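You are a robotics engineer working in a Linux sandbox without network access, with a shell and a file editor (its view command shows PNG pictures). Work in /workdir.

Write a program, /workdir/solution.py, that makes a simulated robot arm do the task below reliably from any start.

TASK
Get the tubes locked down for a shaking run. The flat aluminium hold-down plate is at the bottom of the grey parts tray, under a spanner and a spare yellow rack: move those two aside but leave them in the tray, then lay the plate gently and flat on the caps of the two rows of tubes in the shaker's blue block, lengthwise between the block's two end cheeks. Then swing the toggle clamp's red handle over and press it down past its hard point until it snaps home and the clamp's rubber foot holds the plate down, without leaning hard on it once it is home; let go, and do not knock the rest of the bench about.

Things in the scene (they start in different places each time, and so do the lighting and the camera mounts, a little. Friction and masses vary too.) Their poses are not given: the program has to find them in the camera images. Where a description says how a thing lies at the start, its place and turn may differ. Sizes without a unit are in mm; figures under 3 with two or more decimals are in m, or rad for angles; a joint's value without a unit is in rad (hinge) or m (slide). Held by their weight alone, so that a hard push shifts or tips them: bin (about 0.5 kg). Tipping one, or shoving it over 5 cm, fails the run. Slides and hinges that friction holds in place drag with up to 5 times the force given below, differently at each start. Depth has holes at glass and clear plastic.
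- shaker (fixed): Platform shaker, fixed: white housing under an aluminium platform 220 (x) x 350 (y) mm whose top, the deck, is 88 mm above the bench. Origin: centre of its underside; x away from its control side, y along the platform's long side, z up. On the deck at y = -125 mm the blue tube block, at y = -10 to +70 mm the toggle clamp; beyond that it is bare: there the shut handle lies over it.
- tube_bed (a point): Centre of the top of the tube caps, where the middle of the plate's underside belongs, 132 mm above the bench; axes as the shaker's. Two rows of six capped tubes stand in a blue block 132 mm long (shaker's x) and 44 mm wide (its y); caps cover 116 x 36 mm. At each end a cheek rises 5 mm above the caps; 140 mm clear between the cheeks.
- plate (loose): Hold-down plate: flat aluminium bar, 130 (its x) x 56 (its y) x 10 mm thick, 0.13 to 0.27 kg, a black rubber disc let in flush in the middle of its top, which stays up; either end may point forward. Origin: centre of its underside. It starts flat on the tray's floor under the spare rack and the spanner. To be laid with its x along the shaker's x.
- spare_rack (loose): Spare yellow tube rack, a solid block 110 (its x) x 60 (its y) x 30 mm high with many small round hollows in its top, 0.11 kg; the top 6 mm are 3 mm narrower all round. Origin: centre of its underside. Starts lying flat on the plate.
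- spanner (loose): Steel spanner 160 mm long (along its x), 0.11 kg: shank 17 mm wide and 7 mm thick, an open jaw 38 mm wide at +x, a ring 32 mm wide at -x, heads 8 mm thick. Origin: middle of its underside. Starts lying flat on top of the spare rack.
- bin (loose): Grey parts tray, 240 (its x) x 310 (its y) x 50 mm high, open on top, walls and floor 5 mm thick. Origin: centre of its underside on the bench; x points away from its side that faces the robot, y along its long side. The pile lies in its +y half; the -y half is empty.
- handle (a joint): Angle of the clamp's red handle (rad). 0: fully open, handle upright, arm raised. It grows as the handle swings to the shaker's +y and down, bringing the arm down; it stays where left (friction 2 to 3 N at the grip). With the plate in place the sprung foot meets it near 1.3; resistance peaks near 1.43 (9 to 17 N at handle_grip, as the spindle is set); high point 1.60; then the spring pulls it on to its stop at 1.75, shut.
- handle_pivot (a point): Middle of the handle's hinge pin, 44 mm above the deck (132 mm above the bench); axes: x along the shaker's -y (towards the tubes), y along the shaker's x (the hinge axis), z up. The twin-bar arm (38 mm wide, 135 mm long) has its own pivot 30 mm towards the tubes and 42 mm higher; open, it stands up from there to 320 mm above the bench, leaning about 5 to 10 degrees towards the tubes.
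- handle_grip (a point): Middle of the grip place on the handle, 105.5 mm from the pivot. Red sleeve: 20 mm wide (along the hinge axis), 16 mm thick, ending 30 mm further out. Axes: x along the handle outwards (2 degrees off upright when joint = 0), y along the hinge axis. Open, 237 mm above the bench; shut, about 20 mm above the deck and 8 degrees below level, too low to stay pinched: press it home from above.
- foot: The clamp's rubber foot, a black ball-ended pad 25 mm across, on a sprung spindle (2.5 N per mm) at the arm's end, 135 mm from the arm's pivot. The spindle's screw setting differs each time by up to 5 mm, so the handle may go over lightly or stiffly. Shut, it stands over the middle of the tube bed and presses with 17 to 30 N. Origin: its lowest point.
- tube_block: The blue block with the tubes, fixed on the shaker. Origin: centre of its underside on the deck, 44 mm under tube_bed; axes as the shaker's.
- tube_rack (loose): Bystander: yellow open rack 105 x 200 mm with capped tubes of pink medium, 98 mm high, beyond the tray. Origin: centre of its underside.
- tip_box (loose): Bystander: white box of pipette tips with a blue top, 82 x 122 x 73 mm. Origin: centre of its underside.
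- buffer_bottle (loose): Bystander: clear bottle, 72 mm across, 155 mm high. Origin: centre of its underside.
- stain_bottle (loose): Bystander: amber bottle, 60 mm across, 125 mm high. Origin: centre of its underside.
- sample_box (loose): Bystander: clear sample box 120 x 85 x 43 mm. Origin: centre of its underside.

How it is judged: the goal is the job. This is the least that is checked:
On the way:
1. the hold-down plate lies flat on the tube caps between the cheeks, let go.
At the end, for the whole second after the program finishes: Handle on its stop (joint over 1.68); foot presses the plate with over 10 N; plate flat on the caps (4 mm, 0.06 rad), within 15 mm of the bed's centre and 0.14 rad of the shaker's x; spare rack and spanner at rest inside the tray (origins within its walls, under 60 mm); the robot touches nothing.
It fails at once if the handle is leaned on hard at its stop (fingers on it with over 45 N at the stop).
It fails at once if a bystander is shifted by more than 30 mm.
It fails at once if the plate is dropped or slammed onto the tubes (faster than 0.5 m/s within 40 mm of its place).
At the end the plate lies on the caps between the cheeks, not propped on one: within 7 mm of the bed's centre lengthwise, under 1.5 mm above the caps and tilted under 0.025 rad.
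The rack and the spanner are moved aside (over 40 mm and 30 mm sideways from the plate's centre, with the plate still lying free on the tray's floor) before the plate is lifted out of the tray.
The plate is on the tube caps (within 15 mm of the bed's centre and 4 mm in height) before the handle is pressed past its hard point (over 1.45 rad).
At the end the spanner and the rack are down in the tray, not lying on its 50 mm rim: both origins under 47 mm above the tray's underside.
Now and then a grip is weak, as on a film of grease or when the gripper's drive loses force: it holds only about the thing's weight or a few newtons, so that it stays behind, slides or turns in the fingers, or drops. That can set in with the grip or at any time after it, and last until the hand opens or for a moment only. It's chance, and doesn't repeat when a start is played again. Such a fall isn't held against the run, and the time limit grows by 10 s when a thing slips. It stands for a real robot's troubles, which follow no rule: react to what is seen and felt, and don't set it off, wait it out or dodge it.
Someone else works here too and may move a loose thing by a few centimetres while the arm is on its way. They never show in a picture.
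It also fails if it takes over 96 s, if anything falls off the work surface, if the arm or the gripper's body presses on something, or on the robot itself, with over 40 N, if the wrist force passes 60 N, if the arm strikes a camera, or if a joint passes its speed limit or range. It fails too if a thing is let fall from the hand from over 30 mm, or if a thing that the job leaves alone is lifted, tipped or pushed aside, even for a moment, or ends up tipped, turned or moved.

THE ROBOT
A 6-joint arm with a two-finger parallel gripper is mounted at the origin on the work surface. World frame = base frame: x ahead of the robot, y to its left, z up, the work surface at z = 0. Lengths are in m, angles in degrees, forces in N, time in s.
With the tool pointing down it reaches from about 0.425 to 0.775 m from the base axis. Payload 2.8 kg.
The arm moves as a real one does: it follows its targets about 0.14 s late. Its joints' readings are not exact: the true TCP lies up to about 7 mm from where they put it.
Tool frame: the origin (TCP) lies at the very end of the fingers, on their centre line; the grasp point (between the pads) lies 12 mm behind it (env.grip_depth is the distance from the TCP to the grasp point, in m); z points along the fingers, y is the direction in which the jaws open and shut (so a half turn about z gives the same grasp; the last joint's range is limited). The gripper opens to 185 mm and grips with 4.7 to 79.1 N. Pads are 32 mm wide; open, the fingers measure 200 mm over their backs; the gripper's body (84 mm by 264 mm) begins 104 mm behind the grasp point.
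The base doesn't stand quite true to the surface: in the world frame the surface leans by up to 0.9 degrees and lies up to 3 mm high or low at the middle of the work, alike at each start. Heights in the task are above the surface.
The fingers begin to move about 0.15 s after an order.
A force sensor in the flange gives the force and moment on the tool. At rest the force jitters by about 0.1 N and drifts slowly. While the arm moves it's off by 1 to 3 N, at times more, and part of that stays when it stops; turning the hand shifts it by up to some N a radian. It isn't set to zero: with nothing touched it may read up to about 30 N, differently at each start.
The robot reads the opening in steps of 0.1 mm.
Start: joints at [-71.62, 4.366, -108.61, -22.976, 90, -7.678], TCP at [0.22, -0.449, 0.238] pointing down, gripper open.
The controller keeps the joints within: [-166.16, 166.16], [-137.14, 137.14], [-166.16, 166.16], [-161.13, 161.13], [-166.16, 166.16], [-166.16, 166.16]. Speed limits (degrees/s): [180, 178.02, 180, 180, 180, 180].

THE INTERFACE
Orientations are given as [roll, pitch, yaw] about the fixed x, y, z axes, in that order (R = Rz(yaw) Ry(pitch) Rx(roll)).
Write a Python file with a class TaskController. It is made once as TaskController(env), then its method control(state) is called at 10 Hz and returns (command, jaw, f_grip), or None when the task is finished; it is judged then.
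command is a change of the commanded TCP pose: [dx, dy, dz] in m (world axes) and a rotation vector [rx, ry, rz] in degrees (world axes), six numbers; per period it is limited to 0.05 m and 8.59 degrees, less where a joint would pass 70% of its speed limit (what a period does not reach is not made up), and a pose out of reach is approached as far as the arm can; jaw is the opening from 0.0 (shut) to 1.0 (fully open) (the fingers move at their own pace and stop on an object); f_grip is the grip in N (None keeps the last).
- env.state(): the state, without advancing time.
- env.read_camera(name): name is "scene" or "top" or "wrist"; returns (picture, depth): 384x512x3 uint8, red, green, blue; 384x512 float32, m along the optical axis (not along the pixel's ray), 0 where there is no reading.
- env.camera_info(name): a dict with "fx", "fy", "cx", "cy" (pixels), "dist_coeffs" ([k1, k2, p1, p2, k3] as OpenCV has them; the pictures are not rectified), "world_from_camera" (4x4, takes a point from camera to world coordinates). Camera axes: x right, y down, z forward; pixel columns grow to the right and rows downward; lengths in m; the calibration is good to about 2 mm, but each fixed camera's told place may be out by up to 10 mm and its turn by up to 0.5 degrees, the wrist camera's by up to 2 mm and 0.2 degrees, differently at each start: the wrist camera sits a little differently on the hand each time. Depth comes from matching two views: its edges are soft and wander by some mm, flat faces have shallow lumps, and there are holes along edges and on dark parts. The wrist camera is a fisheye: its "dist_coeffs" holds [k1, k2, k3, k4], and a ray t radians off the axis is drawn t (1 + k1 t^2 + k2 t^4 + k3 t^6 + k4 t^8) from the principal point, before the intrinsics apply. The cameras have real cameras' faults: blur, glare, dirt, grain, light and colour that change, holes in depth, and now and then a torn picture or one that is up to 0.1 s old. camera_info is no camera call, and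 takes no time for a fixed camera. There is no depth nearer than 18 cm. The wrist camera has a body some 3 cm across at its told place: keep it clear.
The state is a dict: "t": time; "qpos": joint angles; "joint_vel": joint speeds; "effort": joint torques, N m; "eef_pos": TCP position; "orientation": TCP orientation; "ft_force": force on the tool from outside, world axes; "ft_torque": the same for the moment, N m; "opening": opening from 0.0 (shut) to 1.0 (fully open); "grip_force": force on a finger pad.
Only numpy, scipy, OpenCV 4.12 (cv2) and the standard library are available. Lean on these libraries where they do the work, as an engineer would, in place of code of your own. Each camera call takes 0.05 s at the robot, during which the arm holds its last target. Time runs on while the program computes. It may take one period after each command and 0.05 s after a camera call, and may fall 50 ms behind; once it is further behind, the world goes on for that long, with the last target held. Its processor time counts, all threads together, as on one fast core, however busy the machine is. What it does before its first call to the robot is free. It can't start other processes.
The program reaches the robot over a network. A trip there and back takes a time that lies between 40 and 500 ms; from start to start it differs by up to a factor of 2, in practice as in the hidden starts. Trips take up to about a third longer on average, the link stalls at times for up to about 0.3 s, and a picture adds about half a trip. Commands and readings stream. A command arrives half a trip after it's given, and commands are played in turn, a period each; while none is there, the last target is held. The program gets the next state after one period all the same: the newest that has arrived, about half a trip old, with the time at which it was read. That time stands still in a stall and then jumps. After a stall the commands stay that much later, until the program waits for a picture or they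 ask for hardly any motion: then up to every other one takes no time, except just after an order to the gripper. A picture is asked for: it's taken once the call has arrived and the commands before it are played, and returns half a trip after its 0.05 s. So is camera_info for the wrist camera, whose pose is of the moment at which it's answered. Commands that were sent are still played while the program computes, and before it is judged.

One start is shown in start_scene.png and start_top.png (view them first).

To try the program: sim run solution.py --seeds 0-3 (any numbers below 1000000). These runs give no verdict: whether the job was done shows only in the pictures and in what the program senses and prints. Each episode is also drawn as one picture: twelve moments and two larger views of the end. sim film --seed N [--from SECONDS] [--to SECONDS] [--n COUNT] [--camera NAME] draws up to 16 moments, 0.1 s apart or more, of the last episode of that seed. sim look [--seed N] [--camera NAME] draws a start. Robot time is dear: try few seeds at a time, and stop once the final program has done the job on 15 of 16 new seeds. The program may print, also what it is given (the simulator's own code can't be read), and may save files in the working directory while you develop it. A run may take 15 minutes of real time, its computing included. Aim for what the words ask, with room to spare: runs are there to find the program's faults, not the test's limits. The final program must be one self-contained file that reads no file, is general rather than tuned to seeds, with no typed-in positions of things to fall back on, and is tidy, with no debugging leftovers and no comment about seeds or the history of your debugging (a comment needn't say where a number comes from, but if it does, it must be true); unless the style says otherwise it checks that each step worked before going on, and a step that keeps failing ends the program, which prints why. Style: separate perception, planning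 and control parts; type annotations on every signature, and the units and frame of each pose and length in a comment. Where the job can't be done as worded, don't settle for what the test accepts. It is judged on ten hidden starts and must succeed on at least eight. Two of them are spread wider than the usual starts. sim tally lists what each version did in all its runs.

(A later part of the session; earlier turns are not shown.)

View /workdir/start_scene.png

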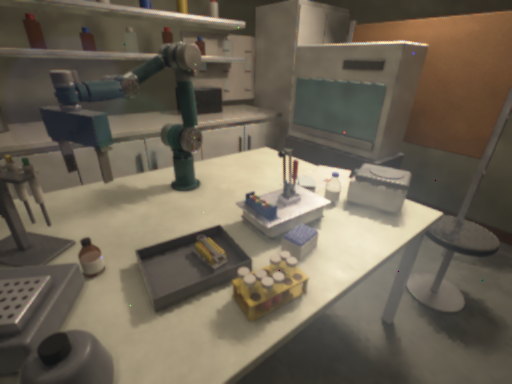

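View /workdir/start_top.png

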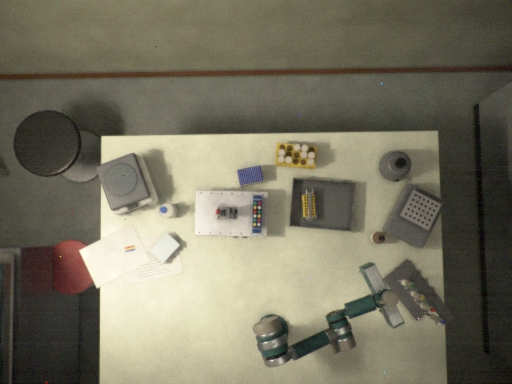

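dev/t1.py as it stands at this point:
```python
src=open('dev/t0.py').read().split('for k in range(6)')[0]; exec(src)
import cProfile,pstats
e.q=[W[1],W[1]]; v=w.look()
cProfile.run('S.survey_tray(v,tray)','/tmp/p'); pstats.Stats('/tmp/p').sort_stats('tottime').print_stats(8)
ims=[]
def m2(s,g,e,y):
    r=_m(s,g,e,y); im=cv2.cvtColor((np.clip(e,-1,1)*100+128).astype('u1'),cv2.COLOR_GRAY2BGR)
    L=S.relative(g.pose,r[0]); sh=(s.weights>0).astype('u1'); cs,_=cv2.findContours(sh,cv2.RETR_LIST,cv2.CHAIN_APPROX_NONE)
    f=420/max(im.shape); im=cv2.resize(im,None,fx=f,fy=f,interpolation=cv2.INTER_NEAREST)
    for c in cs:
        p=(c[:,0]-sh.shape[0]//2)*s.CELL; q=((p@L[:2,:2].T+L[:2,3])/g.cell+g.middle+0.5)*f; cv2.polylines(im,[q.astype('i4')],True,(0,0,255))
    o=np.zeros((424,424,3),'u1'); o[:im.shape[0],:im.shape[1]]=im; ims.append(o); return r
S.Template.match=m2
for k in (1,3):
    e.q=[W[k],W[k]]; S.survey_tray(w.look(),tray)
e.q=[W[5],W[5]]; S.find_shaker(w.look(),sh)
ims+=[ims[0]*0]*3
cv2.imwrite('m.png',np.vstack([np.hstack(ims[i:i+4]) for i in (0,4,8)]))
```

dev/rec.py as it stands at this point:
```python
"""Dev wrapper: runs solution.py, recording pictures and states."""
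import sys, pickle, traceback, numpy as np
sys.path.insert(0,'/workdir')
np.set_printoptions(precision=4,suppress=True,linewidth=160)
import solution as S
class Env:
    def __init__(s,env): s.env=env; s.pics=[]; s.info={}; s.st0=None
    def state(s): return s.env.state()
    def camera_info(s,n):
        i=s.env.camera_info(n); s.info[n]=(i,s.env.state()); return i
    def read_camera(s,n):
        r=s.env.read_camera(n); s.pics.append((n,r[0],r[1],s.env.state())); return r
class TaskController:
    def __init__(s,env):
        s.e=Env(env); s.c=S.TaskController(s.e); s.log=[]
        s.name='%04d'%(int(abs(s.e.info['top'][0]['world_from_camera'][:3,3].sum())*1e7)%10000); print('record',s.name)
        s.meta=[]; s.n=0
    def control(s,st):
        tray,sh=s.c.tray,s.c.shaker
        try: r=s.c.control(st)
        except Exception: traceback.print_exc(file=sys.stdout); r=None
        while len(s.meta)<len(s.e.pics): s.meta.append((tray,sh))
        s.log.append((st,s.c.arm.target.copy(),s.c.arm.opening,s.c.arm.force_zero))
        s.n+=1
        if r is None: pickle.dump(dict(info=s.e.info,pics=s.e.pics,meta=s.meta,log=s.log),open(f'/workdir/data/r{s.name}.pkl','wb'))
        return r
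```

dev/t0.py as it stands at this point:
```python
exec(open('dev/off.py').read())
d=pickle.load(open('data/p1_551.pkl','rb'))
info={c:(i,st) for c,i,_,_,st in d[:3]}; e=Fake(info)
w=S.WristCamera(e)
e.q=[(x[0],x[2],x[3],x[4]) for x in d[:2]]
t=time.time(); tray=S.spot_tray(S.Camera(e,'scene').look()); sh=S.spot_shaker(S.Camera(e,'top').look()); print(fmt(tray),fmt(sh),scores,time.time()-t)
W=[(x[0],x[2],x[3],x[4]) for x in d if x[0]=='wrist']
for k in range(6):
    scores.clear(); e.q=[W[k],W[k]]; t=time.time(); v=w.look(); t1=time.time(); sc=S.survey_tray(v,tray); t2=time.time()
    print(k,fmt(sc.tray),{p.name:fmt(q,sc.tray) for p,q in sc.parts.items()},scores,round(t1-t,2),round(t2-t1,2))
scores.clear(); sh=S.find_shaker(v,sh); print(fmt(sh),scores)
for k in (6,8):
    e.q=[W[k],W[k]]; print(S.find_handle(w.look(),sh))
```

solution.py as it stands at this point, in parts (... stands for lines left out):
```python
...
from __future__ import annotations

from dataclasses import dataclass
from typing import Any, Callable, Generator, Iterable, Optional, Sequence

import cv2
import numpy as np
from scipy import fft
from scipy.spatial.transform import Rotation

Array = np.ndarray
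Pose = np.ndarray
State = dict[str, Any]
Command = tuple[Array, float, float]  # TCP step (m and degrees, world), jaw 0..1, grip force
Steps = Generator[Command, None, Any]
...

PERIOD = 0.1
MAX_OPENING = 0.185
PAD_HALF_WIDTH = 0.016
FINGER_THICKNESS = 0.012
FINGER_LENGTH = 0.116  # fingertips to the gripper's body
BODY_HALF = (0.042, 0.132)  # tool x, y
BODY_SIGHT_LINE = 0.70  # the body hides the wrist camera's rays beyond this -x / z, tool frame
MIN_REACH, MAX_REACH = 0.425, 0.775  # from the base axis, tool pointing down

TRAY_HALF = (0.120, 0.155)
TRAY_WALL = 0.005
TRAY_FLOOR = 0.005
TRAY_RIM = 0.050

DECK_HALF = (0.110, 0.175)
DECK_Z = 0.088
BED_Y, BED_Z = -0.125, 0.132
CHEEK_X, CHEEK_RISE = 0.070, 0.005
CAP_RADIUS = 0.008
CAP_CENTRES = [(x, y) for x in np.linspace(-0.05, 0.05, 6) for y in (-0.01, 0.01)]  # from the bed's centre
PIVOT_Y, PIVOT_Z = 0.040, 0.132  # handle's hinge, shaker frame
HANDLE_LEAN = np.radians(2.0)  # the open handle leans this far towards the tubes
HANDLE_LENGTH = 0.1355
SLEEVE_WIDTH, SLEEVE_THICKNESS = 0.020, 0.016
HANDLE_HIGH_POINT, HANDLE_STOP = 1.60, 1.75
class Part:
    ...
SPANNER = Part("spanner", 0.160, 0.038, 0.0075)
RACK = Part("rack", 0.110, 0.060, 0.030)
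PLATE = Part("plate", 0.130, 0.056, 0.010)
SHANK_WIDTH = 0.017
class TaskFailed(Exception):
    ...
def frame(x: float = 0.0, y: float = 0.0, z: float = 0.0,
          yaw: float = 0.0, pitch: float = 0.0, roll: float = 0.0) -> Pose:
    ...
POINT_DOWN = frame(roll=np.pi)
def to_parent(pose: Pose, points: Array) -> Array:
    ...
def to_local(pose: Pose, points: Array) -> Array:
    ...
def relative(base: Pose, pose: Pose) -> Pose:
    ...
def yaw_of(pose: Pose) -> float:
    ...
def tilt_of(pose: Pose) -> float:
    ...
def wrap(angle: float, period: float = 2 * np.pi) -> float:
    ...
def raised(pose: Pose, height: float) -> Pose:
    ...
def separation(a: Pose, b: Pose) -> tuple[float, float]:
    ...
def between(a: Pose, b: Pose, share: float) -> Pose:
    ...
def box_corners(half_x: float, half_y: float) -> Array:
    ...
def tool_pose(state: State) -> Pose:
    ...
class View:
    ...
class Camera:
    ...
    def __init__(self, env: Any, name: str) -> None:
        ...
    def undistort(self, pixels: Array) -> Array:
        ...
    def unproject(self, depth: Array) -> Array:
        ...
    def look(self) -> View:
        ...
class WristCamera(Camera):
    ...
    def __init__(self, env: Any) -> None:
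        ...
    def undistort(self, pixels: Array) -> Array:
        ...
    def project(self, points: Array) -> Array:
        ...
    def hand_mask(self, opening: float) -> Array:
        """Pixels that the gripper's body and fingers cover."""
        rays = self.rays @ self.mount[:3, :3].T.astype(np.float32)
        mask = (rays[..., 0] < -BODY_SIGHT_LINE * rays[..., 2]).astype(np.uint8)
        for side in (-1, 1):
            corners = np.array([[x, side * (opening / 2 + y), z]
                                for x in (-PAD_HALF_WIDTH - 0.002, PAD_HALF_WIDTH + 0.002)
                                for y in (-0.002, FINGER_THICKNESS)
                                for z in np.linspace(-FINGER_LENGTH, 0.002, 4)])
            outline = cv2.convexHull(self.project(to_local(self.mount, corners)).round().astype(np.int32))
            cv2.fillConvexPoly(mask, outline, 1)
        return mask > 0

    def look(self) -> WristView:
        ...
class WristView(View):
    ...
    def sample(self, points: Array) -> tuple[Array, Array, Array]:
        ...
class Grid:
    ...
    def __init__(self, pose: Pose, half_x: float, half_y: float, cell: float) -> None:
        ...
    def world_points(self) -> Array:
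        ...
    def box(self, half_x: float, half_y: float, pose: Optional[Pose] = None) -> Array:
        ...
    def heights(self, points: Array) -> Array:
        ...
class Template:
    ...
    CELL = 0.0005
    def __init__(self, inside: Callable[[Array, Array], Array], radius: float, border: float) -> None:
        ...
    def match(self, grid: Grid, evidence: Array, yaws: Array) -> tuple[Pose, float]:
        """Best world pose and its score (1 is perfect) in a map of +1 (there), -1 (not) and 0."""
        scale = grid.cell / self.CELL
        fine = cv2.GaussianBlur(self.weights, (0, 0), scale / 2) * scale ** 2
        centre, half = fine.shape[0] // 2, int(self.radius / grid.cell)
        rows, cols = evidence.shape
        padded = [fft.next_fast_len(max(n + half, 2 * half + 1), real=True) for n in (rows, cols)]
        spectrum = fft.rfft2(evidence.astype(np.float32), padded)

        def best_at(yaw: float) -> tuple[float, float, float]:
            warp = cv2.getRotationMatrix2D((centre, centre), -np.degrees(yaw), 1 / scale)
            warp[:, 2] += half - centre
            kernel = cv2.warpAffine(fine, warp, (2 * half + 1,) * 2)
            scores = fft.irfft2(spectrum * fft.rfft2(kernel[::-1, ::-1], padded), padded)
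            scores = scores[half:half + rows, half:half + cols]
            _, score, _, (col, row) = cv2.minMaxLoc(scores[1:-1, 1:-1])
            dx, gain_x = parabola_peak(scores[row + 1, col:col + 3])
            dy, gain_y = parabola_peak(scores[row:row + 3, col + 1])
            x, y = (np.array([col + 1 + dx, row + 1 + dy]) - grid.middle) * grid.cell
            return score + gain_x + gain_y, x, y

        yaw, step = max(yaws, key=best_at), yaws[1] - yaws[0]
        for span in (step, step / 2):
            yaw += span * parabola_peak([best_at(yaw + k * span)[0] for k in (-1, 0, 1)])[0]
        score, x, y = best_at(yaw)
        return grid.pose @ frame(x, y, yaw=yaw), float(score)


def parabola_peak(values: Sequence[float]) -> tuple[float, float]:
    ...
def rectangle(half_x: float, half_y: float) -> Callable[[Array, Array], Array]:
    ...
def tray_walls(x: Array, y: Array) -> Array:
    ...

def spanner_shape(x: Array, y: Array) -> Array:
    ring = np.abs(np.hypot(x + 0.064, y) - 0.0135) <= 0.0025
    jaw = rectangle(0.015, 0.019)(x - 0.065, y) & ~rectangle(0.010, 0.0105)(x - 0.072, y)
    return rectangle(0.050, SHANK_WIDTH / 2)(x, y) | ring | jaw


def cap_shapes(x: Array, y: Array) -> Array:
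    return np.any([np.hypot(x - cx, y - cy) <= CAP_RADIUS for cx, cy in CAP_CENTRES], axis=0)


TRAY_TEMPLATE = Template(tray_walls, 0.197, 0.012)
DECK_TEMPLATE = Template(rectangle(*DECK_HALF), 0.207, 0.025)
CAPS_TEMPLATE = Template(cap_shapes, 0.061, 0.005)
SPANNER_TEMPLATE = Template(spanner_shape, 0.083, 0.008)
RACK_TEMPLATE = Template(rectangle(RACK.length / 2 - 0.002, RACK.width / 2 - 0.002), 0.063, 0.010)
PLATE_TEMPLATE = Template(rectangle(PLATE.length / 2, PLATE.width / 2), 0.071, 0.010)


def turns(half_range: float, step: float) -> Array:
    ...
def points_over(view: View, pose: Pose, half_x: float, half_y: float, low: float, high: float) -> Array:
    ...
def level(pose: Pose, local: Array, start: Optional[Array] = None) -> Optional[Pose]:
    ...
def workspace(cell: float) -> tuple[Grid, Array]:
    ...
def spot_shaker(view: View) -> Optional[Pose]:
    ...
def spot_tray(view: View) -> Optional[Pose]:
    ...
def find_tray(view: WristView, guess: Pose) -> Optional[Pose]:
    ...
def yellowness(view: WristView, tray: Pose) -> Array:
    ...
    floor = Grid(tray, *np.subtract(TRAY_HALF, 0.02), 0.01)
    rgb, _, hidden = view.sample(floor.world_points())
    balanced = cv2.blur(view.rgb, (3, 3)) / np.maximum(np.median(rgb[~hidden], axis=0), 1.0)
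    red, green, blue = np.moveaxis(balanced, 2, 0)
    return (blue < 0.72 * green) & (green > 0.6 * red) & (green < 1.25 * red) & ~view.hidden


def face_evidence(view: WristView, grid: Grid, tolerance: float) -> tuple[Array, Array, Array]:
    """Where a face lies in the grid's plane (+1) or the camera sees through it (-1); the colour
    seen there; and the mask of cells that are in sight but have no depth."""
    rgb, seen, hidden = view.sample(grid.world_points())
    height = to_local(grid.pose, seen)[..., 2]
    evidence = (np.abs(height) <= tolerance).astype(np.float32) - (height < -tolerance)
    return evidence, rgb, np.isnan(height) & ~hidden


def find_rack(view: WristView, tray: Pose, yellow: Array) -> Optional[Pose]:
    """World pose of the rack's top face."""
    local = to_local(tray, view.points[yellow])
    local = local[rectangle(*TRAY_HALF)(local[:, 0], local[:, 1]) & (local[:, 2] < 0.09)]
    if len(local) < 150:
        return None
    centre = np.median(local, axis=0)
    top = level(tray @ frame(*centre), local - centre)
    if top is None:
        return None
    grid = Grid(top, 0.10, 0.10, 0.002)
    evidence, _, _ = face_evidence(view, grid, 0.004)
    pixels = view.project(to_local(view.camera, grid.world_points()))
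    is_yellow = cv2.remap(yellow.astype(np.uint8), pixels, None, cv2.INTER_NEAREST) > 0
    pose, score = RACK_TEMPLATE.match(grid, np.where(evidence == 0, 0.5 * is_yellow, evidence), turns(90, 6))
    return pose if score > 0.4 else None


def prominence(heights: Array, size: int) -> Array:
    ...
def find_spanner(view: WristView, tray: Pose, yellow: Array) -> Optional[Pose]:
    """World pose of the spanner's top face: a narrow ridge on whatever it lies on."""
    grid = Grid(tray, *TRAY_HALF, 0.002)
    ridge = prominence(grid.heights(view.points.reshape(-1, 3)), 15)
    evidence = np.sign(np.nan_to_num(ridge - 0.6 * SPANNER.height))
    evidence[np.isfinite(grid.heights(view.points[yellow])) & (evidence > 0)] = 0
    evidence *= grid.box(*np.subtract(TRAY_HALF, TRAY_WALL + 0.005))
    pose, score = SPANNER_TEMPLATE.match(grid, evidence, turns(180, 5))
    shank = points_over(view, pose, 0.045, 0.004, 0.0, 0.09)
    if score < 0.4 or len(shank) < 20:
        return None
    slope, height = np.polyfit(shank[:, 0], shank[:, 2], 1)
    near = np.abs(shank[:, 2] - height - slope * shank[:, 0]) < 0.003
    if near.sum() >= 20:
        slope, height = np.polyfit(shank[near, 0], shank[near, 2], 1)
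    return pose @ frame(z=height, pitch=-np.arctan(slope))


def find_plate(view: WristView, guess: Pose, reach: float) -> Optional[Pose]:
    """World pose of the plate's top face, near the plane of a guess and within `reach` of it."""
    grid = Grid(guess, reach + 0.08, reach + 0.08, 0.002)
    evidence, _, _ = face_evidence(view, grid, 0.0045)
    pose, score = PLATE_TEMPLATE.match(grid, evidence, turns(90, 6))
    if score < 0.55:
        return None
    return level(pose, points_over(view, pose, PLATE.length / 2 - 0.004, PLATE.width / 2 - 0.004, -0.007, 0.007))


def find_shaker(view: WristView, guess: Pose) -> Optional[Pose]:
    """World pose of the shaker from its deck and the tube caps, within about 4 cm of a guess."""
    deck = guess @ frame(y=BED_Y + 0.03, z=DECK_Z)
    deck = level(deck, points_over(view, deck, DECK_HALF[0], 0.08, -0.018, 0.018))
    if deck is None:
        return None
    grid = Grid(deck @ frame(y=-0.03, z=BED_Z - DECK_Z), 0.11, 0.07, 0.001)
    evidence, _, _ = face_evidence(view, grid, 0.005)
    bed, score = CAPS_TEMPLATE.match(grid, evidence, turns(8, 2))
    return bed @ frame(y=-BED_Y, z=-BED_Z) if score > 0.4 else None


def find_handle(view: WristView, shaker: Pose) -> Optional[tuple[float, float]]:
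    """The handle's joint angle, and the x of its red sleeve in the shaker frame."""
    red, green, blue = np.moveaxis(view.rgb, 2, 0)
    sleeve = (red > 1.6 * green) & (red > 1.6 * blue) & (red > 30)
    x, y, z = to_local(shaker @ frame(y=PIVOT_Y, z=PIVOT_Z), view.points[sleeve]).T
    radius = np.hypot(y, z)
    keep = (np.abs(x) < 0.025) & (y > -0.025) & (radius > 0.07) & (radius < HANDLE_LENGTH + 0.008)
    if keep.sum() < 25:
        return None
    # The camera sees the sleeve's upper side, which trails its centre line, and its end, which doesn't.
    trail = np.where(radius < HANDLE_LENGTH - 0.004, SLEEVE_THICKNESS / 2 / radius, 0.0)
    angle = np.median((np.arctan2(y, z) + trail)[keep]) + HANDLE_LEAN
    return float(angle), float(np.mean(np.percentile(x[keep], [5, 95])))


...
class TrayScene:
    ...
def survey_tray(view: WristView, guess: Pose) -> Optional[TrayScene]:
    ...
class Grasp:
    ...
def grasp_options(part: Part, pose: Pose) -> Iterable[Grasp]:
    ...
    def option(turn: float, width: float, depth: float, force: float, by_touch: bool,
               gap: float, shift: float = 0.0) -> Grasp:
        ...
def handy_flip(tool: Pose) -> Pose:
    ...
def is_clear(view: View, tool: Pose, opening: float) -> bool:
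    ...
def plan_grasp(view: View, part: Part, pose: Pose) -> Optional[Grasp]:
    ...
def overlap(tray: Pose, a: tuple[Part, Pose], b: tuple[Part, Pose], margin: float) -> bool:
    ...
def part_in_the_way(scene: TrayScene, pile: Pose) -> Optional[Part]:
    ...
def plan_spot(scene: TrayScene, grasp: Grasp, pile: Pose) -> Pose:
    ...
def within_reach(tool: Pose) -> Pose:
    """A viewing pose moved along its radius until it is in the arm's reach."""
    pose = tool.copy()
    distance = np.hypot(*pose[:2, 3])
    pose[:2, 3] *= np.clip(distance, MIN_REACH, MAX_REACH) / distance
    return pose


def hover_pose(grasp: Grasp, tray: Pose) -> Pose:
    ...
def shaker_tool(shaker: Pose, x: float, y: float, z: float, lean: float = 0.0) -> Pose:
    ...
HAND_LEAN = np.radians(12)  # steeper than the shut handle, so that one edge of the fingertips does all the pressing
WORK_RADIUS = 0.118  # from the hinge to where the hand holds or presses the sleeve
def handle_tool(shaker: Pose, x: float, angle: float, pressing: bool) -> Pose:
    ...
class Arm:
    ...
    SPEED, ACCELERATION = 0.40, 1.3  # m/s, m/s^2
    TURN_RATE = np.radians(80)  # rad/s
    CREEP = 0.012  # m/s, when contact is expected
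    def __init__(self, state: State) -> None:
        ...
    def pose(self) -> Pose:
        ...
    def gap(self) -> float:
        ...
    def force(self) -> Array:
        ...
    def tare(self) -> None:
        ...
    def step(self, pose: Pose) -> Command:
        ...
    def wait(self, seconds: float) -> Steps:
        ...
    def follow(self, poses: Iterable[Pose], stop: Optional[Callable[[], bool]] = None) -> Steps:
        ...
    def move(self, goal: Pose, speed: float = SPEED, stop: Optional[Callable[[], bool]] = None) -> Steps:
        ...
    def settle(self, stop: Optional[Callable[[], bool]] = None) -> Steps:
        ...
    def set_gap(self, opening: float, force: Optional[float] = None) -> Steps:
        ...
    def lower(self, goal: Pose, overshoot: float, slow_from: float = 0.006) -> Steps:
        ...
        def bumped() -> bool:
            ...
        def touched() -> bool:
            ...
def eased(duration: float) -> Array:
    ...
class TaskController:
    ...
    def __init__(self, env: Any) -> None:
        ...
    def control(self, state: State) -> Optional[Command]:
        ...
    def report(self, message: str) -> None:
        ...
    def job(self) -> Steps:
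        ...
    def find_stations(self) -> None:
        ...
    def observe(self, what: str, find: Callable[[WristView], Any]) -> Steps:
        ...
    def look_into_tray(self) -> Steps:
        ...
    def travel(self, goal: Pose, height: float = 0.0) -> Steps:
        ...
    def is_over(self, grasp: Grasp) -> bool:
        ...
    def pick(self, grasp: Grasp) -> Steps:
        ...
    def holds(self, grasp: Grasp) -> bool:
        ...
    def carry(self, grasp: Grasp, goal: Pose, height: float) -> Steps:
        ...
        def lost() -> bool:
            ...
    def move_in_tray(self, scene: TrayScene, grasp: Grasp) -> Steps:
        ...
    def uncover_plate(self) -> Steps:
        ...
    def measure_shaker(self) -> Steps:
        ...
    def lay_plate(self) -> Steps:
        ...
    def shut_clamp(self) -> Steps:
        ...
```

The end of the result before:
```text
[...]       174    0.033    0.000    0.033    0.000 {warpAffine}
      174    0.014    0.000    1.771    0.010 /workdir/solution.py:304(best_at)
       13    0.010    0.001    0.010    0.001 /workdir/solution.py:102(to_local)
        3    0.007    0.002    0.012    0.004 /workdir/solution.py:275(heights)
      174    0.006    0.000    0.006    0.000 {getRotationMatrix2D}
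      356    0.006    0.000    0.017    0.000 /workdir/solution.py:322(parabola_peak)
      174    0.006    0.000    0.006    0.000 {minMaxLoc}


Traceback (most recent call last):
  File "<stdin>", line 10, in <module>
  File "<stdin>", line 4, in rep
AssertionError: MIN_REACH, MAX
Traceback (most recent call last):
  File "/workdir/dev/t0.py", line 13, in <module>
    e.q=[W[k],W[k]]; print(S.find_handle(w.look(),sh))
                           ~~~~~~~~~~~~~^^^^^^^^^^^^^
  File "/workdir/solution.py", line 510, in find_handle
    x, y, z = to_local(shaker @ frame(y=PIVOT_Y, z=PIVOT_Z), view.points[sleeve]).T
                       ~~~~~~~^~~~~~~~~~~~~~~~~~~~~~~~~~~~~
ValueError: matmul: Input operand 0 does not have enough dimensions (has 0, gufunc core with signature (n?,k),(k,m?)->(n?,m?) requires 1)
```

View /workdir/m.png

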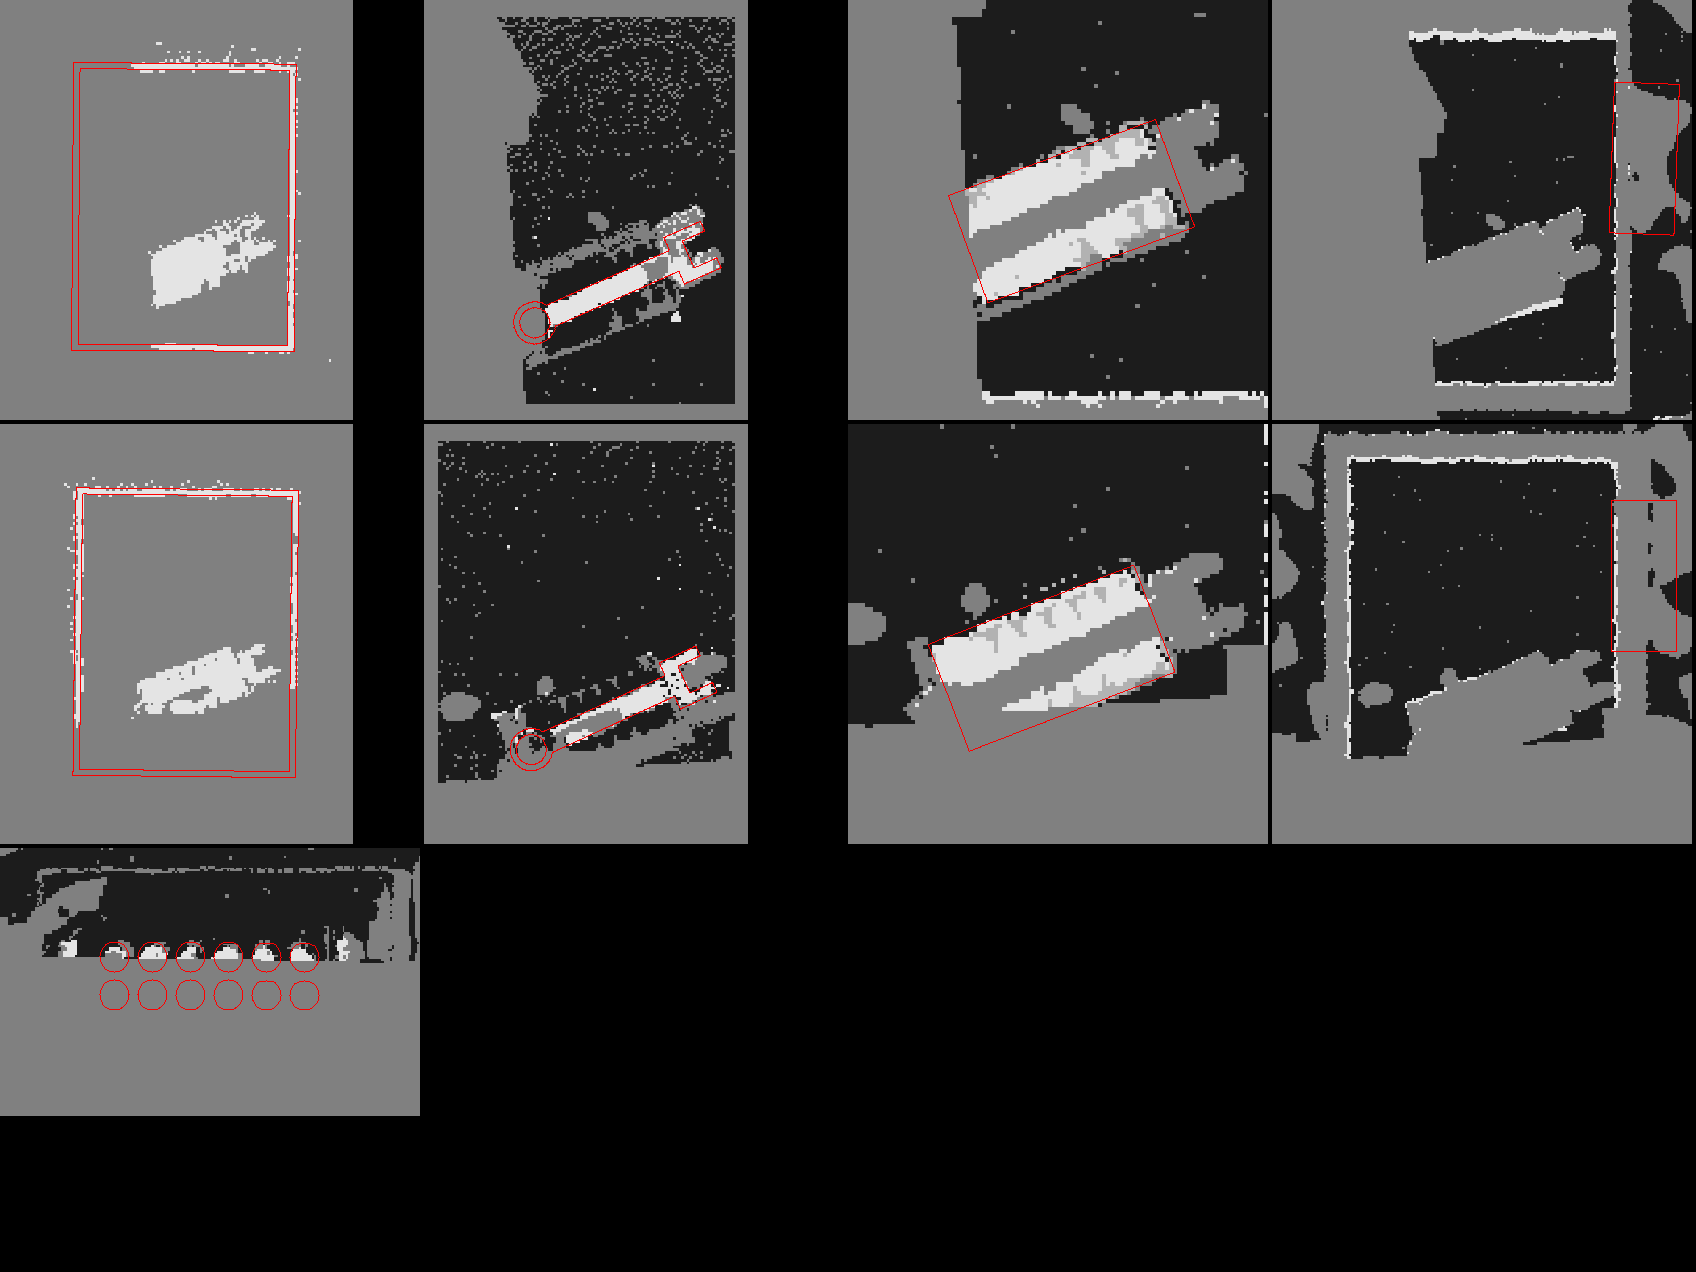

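```bash
cd /workdir; cat > dev/ed.py <<'E'
s=open('/workdir/solution.py').read()
def rep(a,b):
    global s
    assert s.count(a)==1,(s.count(a),a)
    s=s.replace(a,b)
def block(a,b,new):
    global s
    assert s.count(a)==1,(s.count(a),a)
    i=s.index(a); j=s.index(b,i) if b else len(s); s=s[:i]+new+s[j:]
def save(): open('/workdir/solution.py','w').write(s)
E
python3 - <<'E'
exec(open('dev/ed.py').read())
rep("""        run = (-FINGER_LENGTH - self.mount[2, 3]) * rays[..., 0] / np.maximum(rays[..., 2], 1e-3)
        mask = (self.mount[0, 3] + run < BODY_HALF[0] + 0.003).astype(np.uint8)
""","""        mask = (rays[..., 0] < -BODY_SIGHT_LINE * rays[..., 2]).astype(np.uint8)
""")
rep("\nMIN_REACH, MAX","\nBODY_SIGHT_LINE = 0.70  # the body hides the wrist camera's rays beyond this -x / z, tool frame\nMIN_REACH, MAX")
rep("from scipy.spatial","from scipy import fft\nfrom scipy.spatial")
rep("""        evidence = evidence.astype(np.float32)

""","""        rows, cols = evidence.shape
        padded = [fft.next_fast_len(max(n + half, 2 * half + 1), real=True) for n in (rows, cols)]
        spectrum = fft.rfft2(evidence.astype(np.float32), padded)

""")
rep("""            scores = cv2.filter2D(evidence, -1, kernel, borderType=cv2.BORDER_CONSTANT)
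""","""            scores = fft.irfft2(spectrum * fft.rfft2(kernel[::-1, ::-1], padded), padded)
            scores = scores[half:half + rows, half:half + cols]
""")
save()
E
export OMP_NUM_THREADS=1 OPENBLAS_NUM_THREADS=1; python3 dev/t0.py; python3 dev/t1.py
```

View /workdir/m.png

```text
(457.0 -207.7 0.0 yaw 3.8 tilt 0.0) (549.4 149.0 0.0 yaw -10.6 tilt 0.0) [('TRAY', 0.47), ('DECK', 0.84)] 0.317119836807251
0 (464.3 -211.0 3.8 yaw 4.2 tilt 0.9) {'spanner': '(16.9 60.3 52.0 yaw -24.5 tilt 0.4)', 'rack': '(7.3 63.6 44.9 yaw -21.5 tilt 0.1)'} [('TRAY', 0.61), ('SPAN', 0.59), ('RACK', 0.64), ('PLAT', 0.26)] 0.05 0.3
1 (465.5 -210.6 2.6 yaw 4.4 tilt 1.0) {'spanner': '(16.8 60.4 51.9 yaw -24.2 tilt 0.5)', 'rack': '(9.9 62.0 45.2 yaw -20.7 tilt 0.2)'} [('TRAY', 0.57), ('SPAN', 0.56), ('RACK', 0.55), ('PLAT', 0.32)] 0.02 0.3
2 (465.9 -210.7 2.9 yaw 4.3 tilt 1.0) {'spanner': '(16.8 60.4 51.9 yaw -24.1 tilt 0.4)', 'rack': '(7.1 62.9 45.1 yaw -21.2 tilt 0.2)'} [('TRAY', 0.57), ('SPAN', 0.64), ('RACK', 0.58), ('PLAT', 0.26)] 0.02 0.29
3 (467.2 -209.1 3.5 yaw 4.3 tilt 1.2) {'spanner': '(8.8 64.3 52.0 yaw 155.1 tilt 0.2)', 'rack': '(11.4 61.6 45.2 yaw -21.7 tilt 0.7)'} [('TRAY', 0.62), ('SPAN', 0.41), ('RACK', 0.59), ('PLAT', 0.25)] 0.02 0.28
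4 (468.2 -208.4 4.4 yaw 4.1 tilt 1.1) {'spanner': '(17.2 60.3 51.9 yaw -25.1 tilt 0.0)', 'rack': '(6.3 62.5 45.3 yaw -20.4 tilt 0.1)'} [('TRAY', 0.62), ('SPAN', 0.46), ('RACK', 0.62), ('PLAT', 0.25)] 0.02 0.29
5 (469.4 -206.6 3.0 yaw 4.3 tilt 1.2) {'spanner': '(16.6 60.3 51.9 yaw -24.9 tilt 0.2)', 'rack': '(9.5 62.9 45.1 yaw -21.7 tilt 0.2)'} [('TRAY', 0.56), ('SPAN', 0.42), ('RACK', 0.62), ('PLAT', 0.28)] 0.02 0.29
(548.8 146.8 3.9 yaw -10.3 tilt 1.1) [('CAPS', 0.46)]
(0.0791124205155258, 0.0005552221791987021)
(0.22522707316375068, 0.0016504806662313333)
(457.0 -207.7 0.0 yaw 3.8 tilt 0.0) (549.4 149.0 0.0 yaw -10.6 tilt 0.0) [('TRAY', 0.47), ('DECK', 0.84)] 0.3543858528137207
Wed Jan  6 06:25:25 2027    /tmp/p

         22233 function calls in 0.247 seconds

   Ordered by: internal time
   List reduced from 197 to 8 due to restriction <8>

   ncalls  tottime  percall  cumtime  percall filename:lineno(function)
      174    0.037    0.000    0.037    0.000 {built-in method scipy.fft._pocketfft.pypocketfft.c2r}
      178    0.035    0.000    0.035    0.000 {built-in method scipy.fft._pocketfft.pypocketfft.r2c}
      174    0.033    0.000    0.033    0.000 {warpAffine}
      174    0.014    0.000    0.172    0.001 /workdir/solution.py:307(best_at)
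       13    0.014    0.001    0.014    0.001 /workdir/solution.py:104(to_local)
        3    0.010    0.003    0.017    0.006 /workdir/solution.py:276(heights)
        4    0.008    0.002    0.008    0.002 {GaussianBlur}
      174    0.007    0.000    0.007    0.000 {getRotationMatrix2D}
```

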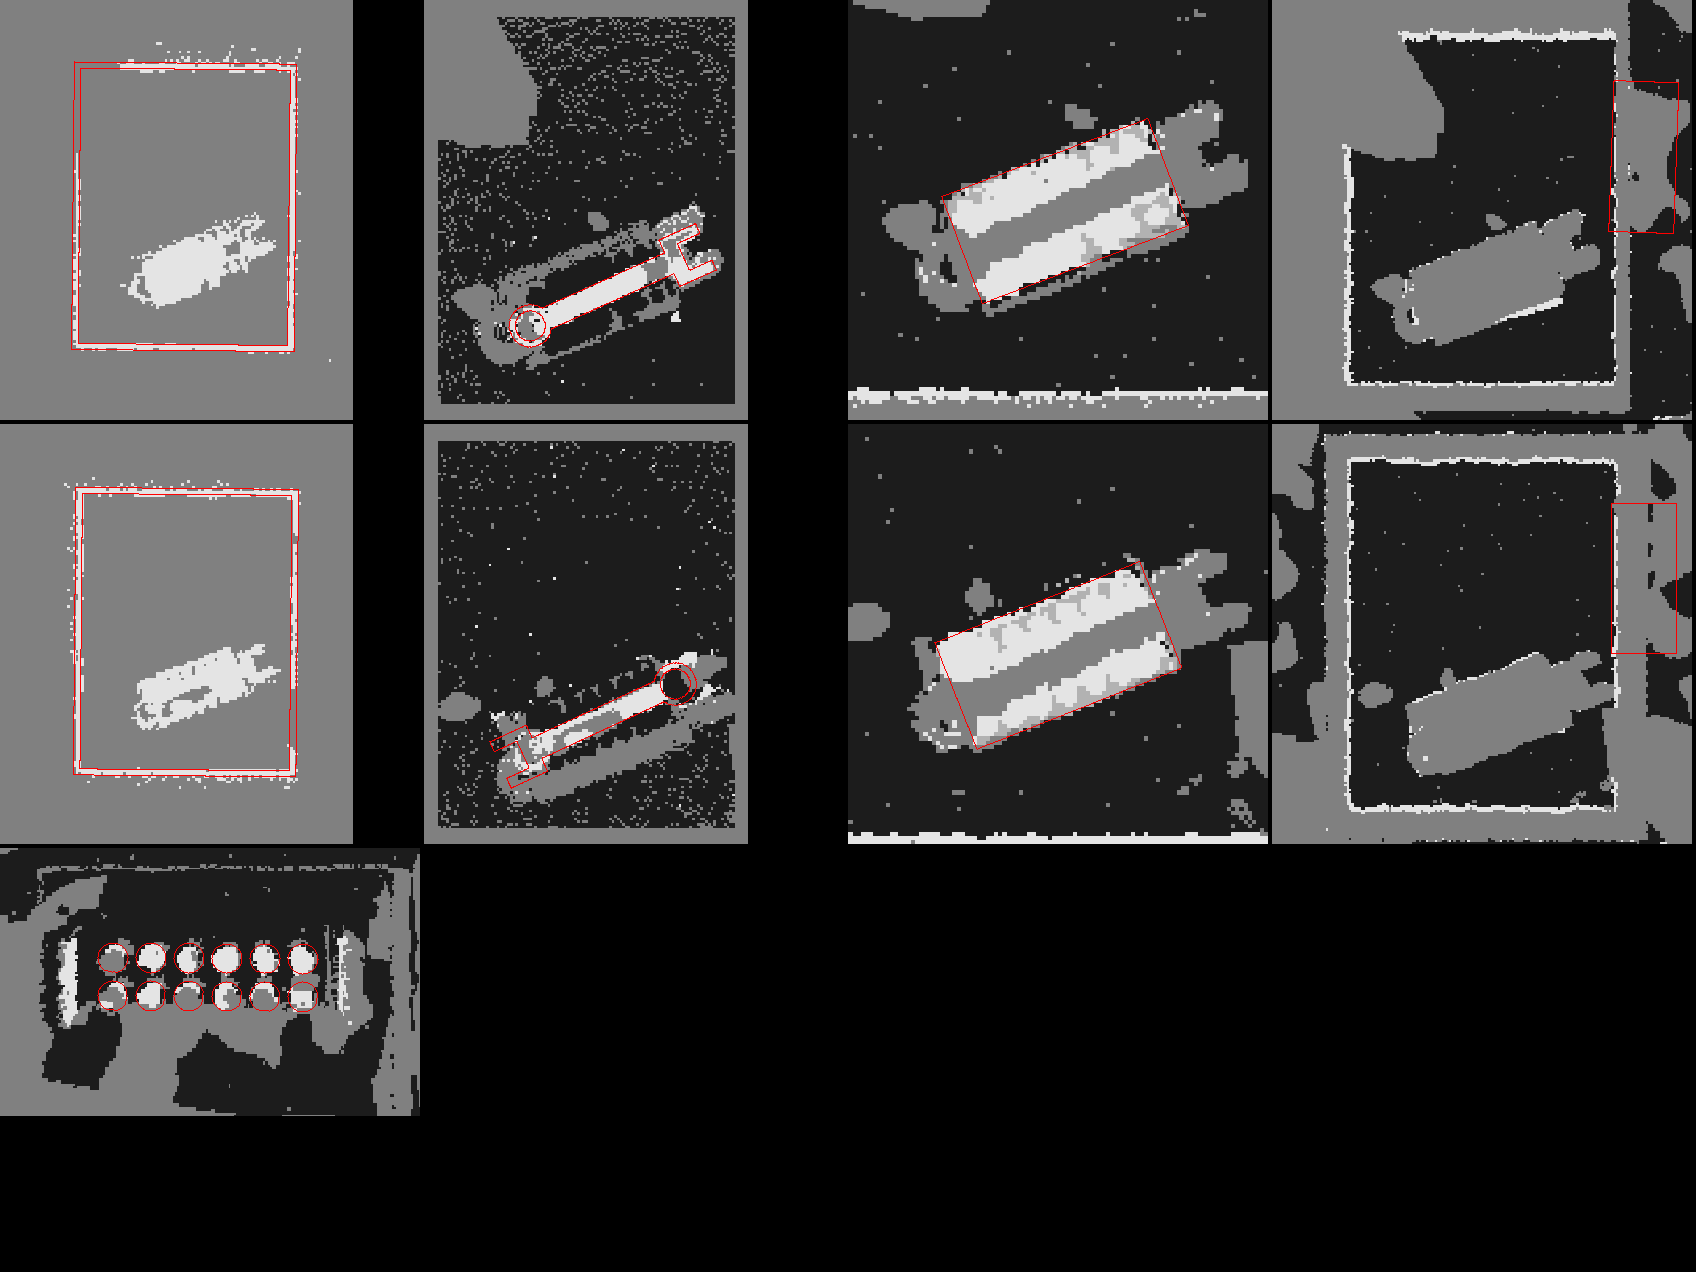

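```bash
cd /workdir; python3 - <<'E'
exec(open('dev/ed.py').read())
block("def cap_shapes","TRAY_TEMPLATE =",'''def caps_and_cheeks(x: Array, y: Array) -> Array:
    caps = np.any([np.hypot(x - cx, y - cy) <= CAP_RADIUS for cx, cy in CAP_CENTRES], axis=0)
    return caps | rectangle(0.003, 0.022)(np.abs(x) - CHEEK_X - 0.002, y)


''')
rep("Template(cap_shapes, 0.061, 0.005)","Template(caps_and_cheeks, 0.079, 0.005)")
rep("""    grid = Grid(deck @ frame(y=-0.03, z=BED_Z - DECK_Z), 0.11, 0.07, 0.001)
    evidence, _, _ = face_evidence(view, grid, 0.005)""","""    grid = Grid(deck @ frame(y=-0.03, z=BED_Z - DECK_Z), 0.12, 0.07, 0.001)
    evidence = face_evidence(view, grid, 0.005, CHEEK_RISE + 0.003)""")
block("def face_evidence","def find_rack",'''def face_evidence(view: WristView, grid: Grid, below: float, above: float) -> Array:
    """+1 where the camera sees a face within `below` and `above` of the grid's plane, -1 where it
    sees through the plane, and 0 where something is in front of it or there is no depth."""
    _, seen, _ = view.sample(grid.world_points())
    height = to_local(grid.pose, seen)[..., 2]
    return ((height >= -below) & (height <= above)).astype(np.float32) - (height < -below)


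''')
rep("evidence, _, _ = face_evidence(view, grid, 0.004)","evidence = face_evidence(view, grid, 0.004, 0.004)")
rep("evidence, _, _ = face_evidence(view, grid, 0.0045)","evidence = face_evidence(view, grid, 0.0045, 0.0045)")
rep("if score < 0.4 or len(shank) < 20:","if score < 0.25 or len(shank) < 20:")
rep("""    return pose @ frame(z=height, pitch=-np.arctan(slope))
""","""    grid = Grid(pose @ frame(z=height, pitch=-np.arctan(slope)), 0.11, 0.04, 0.002)
    evidence = face_evidence(view, grid, 0.0035, 0.005)
    pose, score = SPANNER_TEMPLATE.match(grid, evidence, np.r_[turns(3, 3), turns(3, 3) + np.pi])
    return pose if score > 0.45 else None
""")
block("    # The camera sees the sleeve's","    return float(angle)",'''    # The camera sees one side of the sleeve, half a thickness off its centre line, and its end.
    bearing = np.arctan2(y, z)
    _, camera_y, camera_z = to_local(shaker @ frame(y=PIVOT_Y, z=PIVOT_Z), view.camera[:3, 3])
    side = np.sign(np.median(bearing[keep]) - np.arctan2(camera_y, camera_z))
    offset = np.where(radius < HANDLE_LENGTH - 0.004, side * SLEEVE_THICKNESS / 2 / radius, 0.0)
    angle = np.median((bearing + offset)[keep]) + HANDLE_LEAN
''')
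save()
E
python3 dev/t0.py; sim run dev/rec.py --seeds 0
```

```text
(457.0 -207.7 0.0 yaw 3.8 tilt 0.0) (549.4 149.0 0.0 yaw -10.6 tilt 0.0) [('TRAY', 0.47), ('DECK', 0.84)] 0.17252469062805176
0 (464.3 -211.0 3.8 yaw 4.2 tilt 0.9) {'spanner': '(16.4 60.5 52.0 yaw -24.3 tilt 0.4)', 'rack': '(7.3 63.6 44.9 yaw -21.5 tilt 0.1)'} [('TRAY', 0.61), ('SPAN', 0.59), ('SPAN', 0.7), ('RACK', 0.64), ('PLAT', 0.26)] 0.03 0.17
1 (465.5 -210.6 2.6 yaw 4.4 tilt 1.0) {'spanner': '(16.9 60.4 51.9 yaw -24.7 tilt 0.5)', 'rack': '(9.9 62.0 45.2 yaw -20.7 tilt 0.2)'} [('TRAY', 0.57), ('SPAN', 0.56), ('SPAN', 0.6), ('RACK', 0.55), ('PLAT', 0.32)] 0.01 0.19
2 (465.9 -210.7 2.9 yaw 4.3 tilt 1.0) {'spanner': '(16.4 60.5 51.9 yaw -24.5 tilt 0.4)', 'rack': '(7.1 62.9 45.1 yaw -21.2 tilt 0.2)'} [('TRAY', 0.57), ('SPAN', 0.64), ('SPAN', 0.71), ('RACK', 0.58), ('PLAT', 0.26)] 0.01 0.18
3 (467.2 -209.1 3.5 yaw 4.3 tilt 1.2) {'spanner': '(17.9 59.5 52.0 yaw -24.4 tilt 0.2)', 'rack': '(11.4 61.6 45.2 yaw -21.7 tilt 0.7)'} [('TRAY', 0.62), ('SPAN', 0.41), ('SPAN', 0.6), ('RACK', 0.59), ('PLAT', 0.25)] 0.01 0.16
4 (468.2 -208.4 4.4 yaw 4.1 tilt 1.1) {'spanner': '(17.1 59.7 51.9 yaw -24.6 tilt 0.0)', 'rack': '(6.3 62.5 45.3 yaw -20.4 tilt 0.1)'} [('TRAY', 0.62), ('SPAN', 0.46), ('SPAN', 0.72), ('RACK', 0.62), ('PLAT', 0.25)] 0.01 0.21
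5 (469.4 -206.6 3.0 yaw 4.3 tilt 1.2) {'spanner': '(18.0 60.1 51.8 yaw -24.8 tilt 0.2)', 'rack': '(9.5 62.9 45.1 yaw -21.7 tilt 0.2)'} [('TRAY', 0.56), ('SPAN', 0.42), ('SPAN', 0.63), ('RACK', 0.62), ('PLAT', 0.28)] 0.02 0.28
(549.1 146.9 3.9 yaw -10.6 tilt 1.1) [('CAPS', 0.46)]
(0.07771022253623996, 1.812441843693398e-05)
(0.07703633716069694, 0.0010673584374123884)
seed 0: ran (55.48 s, 0.62 s of it while the program computed)
  peaks (forces smoothed over 0.04 s; joint_speed as a share of its limit): {'wrist_N': 44.74, 'joint_speed': 0.46}
  printed:
    record 7465
    [  3.9 s] moving the spanner aside
    [ 14.7 s] moving the rack aside
    [ 23.2 s] the plate lies free
    held [ 0.     -0.     -0.0056] [[-0.0038 -1.      0.0047  0.0006]
     [-1.      0.0038 -0.0015 -0.0019]
     [ 0.0015 -0.0047 -1.     -0.0047]]
    [ 38.1 s] plate rest 0.00016040597757385755
    [[ 1.      0.0028 -0.0011  0.0024]
     [-0.0028  1.      0.0028 -0.0009]
     [ 0.0011 -0.0028  1.      0.0006]
     [ 0.      0.      0.      1.    ]]
    [ 41.0 s] handle 0.087 0.0009
    [ 46.6 s] handle 1.003 0.0014
    [ 48.4 s] press
    0.883 [ 0.2  0.2 -0.4] [0.2 0.2 1.1]
    0.918 [ 0.1 -0.  -0.4] [-0.4 -2.9  3.8]
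    0.953 [ 0.1 -0.1 -0.3] [-0.5 -5.5  7.2]
    0.988 [ 0.8 -0.6  0.1] [ 0.1 -7.5  9.8]
    1.023 [ 0.2 -0.5  0.1] [-0.1 -8.   9. ]
    1.058 [ 0.7 -0.4 -0.5] [-0.5 -7.4  7.7]
    1.093 [ 0.3 -2.   1.5] [-0.6 -6.7  7.4]
    1.128 [-0.4 -2.1  1.5] [-0.6 -6.5  7.9]
    1.163 [-1.4 -3.9  1. ] [-0.4 -5.8  7.8]
    1.198 [-1.8 -3.4  1. ] [-0.2 -5.5  8.5]
    1.233 [-1.3 -4.   0.9] [ 0.2 -4.6  8.9]
    1.268 [-0.  -3.6  1.1] [ 0.2 -4.3  9.2]
    1.303 [ 0.6 -2.8  1.5] [ 0.2 -4.   9.3]
    1.338 [ 1.3 -3.4  2.5] [ 0.2 -3.5  9.1]
    1.373 [ 2.2 -2.9  2.4] [ 0.2 -3.1  9.1]
    1.408 [ 2.5 -2.2  2.8] [ 0.2 -2.7  9.2]
    1.443 [ 3.8 -1.3  2.9] [ 0.1 -2.5  9.6]
    1.478 [ 3.5 -1.3  3.5] [ 0.1 -2.1  9.3]
    1.513 [ 4.1 -0.9  4.5] [ 0.1 -1.8  9.7]
    1.548 [ 3.5 -1.   6.9] [ 0.2 -1.5  9.8]
    1.583 [ 1.5 -1.2  7.6] [ 0.3 -1.1  9.8]
    1.600 [ 1.3 -1.2  8. ] [ 0.5 -0.6  7.9]
    1.610 [ 2.  -0.8  8.5] [ 0.5 -0.2  5.6]
    1.620 [ 2.  -1.   8.9] [ 0.6 -0.   5. ]
    1.630 [ 2.  -1.   8.9] [ 0.5 -0.1  6.2]
    1.640 [ 2.  -0.9  8.1] [0.6 0.1 4.5]
    1.650 [ 1.5 -1.4  8. ] [0.6 0.2 4.9]
    1.660 [ 1.6 -1.   7.8] [0.6 0.2 5. ]
    1.670 [ 2.1 -0.4  7.9] [0.6 0.3 5. ]
    1.680 [ 2.6 -0.3  7.1] [0.6 0.4 5. ]
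    1.690 [2.6 0.1 6.8] [0.6 0.4 5. ]
    1.700 [3.1 0.3 6.8] [0.6 0.5 5.1]
    1.710 [3.4 0.2 6.1] [0.6 0.6 4.9]
    1.720 [ 3.6 -0.1  6. ] [0.6 0.6 5. ]
    1.730 [ 3.9 -0.1  5.6] [0.6 0.7 4.8]
    1.740 [ 3.7 -0.   4.6] [0.5 0.8 4.8]
    1.750 [4.2 0.3 4.6] [0.5 0.8 4.8]
    1.760 [ 4.6 -0.   4. ] [0.5 0.9 4.7]
    1.770 [4.7 0.4 3.4] [0.3 0.9 4.5]
    [ 53.6 s] handle 1.771 0.0009
    [ 53.6 s] done: the clamp is shut on the plate
seed 0 drawn, picture: /workdir/pics/film_4_0.png
1 run
```

View /workdir/pics/film_4_0.png

```bash
cd /workdir; cat > dev/log.py <<'E'
exec(open('dev/off.py').read())
d=pickle.load(open(f'data/r{sys.argv[1]}.pkl','rb'))
a,b=float(sys.argv[2]),float(sys.argv[3])
for st,T,op,f0 in d['log']:
    if a<=st['t']<=b: print('%.2f'%st['t'],(T[:3,3]*1000).round(1),((st['eef_pos']-T[:3,3])*1000).round(1),'F',(st['ft_force']-f0).round(1),'gap %.1f/%.0f g %.1f jv %.1f'%(st['opening']*185,op*1000,st['grip_force'],abs(st['joint_vel']).max()))
E
cat > dev/views.py <<'E'
exec(open('dev/off.py').read())
d,fx,V=load(sys.argv[1]); ims=[]
if len(sys.argv)>2: V=[v for v in V if float(sys.argv[2])<=v.t<=float(sys.argv[3])]
for v in V[:16]:
    z=v.points[...,2]; z0=0 if v.tool[2,3]<0.16 else 0.08
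    h=cv2.applyColorMap(np.clip(np.nan_to_num(z-z0)/0.08*255,0,255).astype('u1'),cv2.COLORMAP_TURBO); h[np.isnan(z)]=0
    sl=np.s_[70:280,126:406]; im=np.hstack([cv2.resize(x[sl],None,fx=1.6,fy=1.6,interpolation=cv2.INTER_CUBIC) for x in (v.rgb[...,::-1].astype('u1'),h)])
    cv2.putText(im,'%.1f'%v.t,(4,18),0,0.6,(0,0,255),2); ims.append(im)
if len(ims)%2: ims.append(ims[0]*0)
cv2.imwrite('m.png',np.vstack([np.hstack(ims[i:i+2]) for i in range(0,len(ims),2)]))
E
python3 dev/views.py 7465; python3 dev/log.py 7465 3.5 13;  python3 dev/log.py 7465 28.5 47
```

View /workdir/m.png

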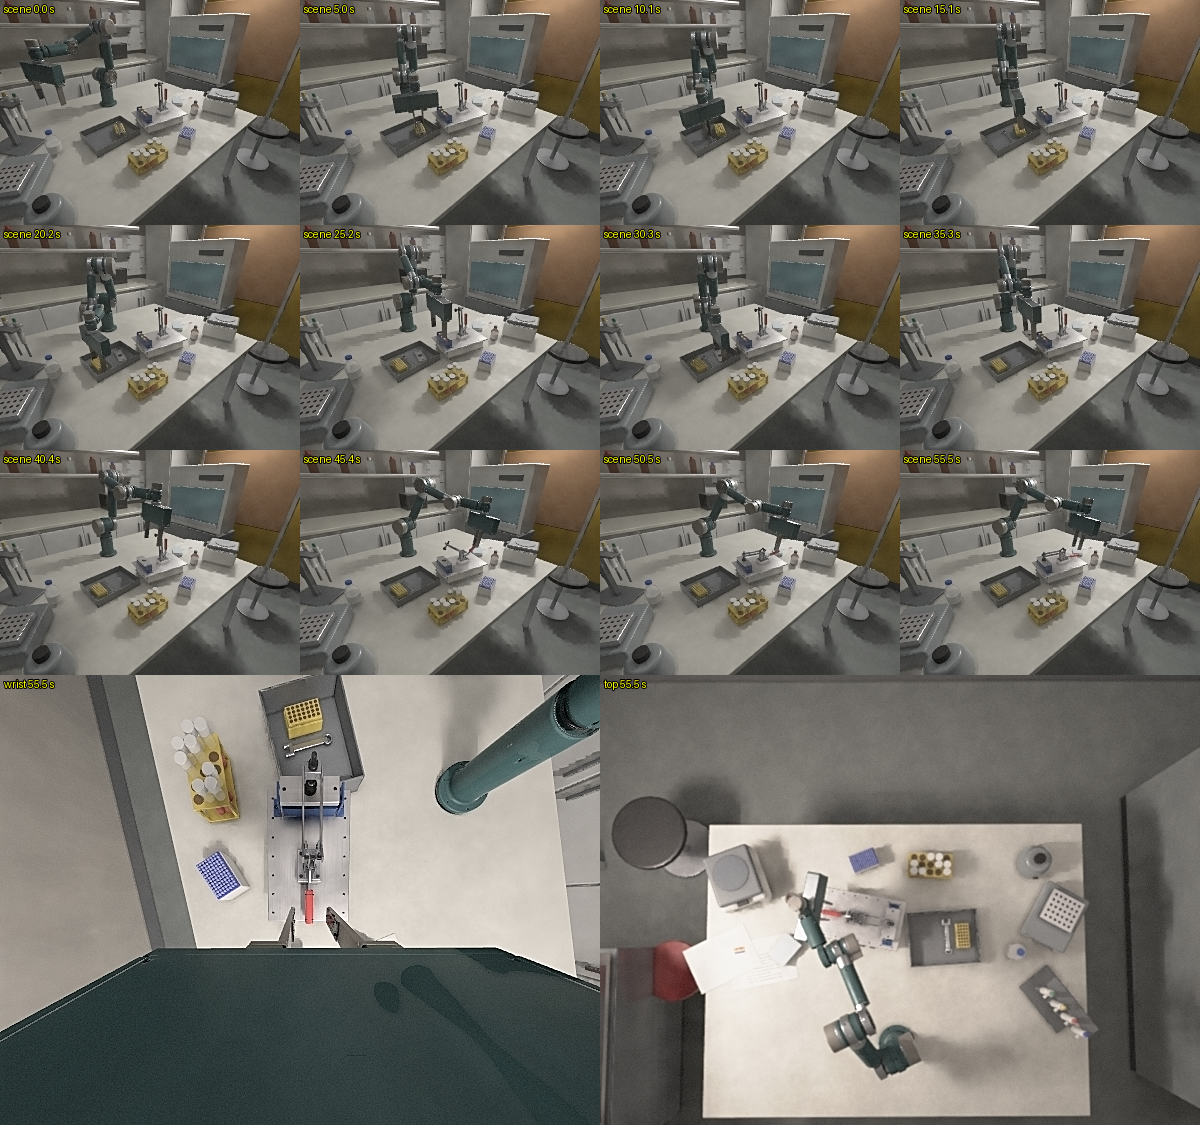

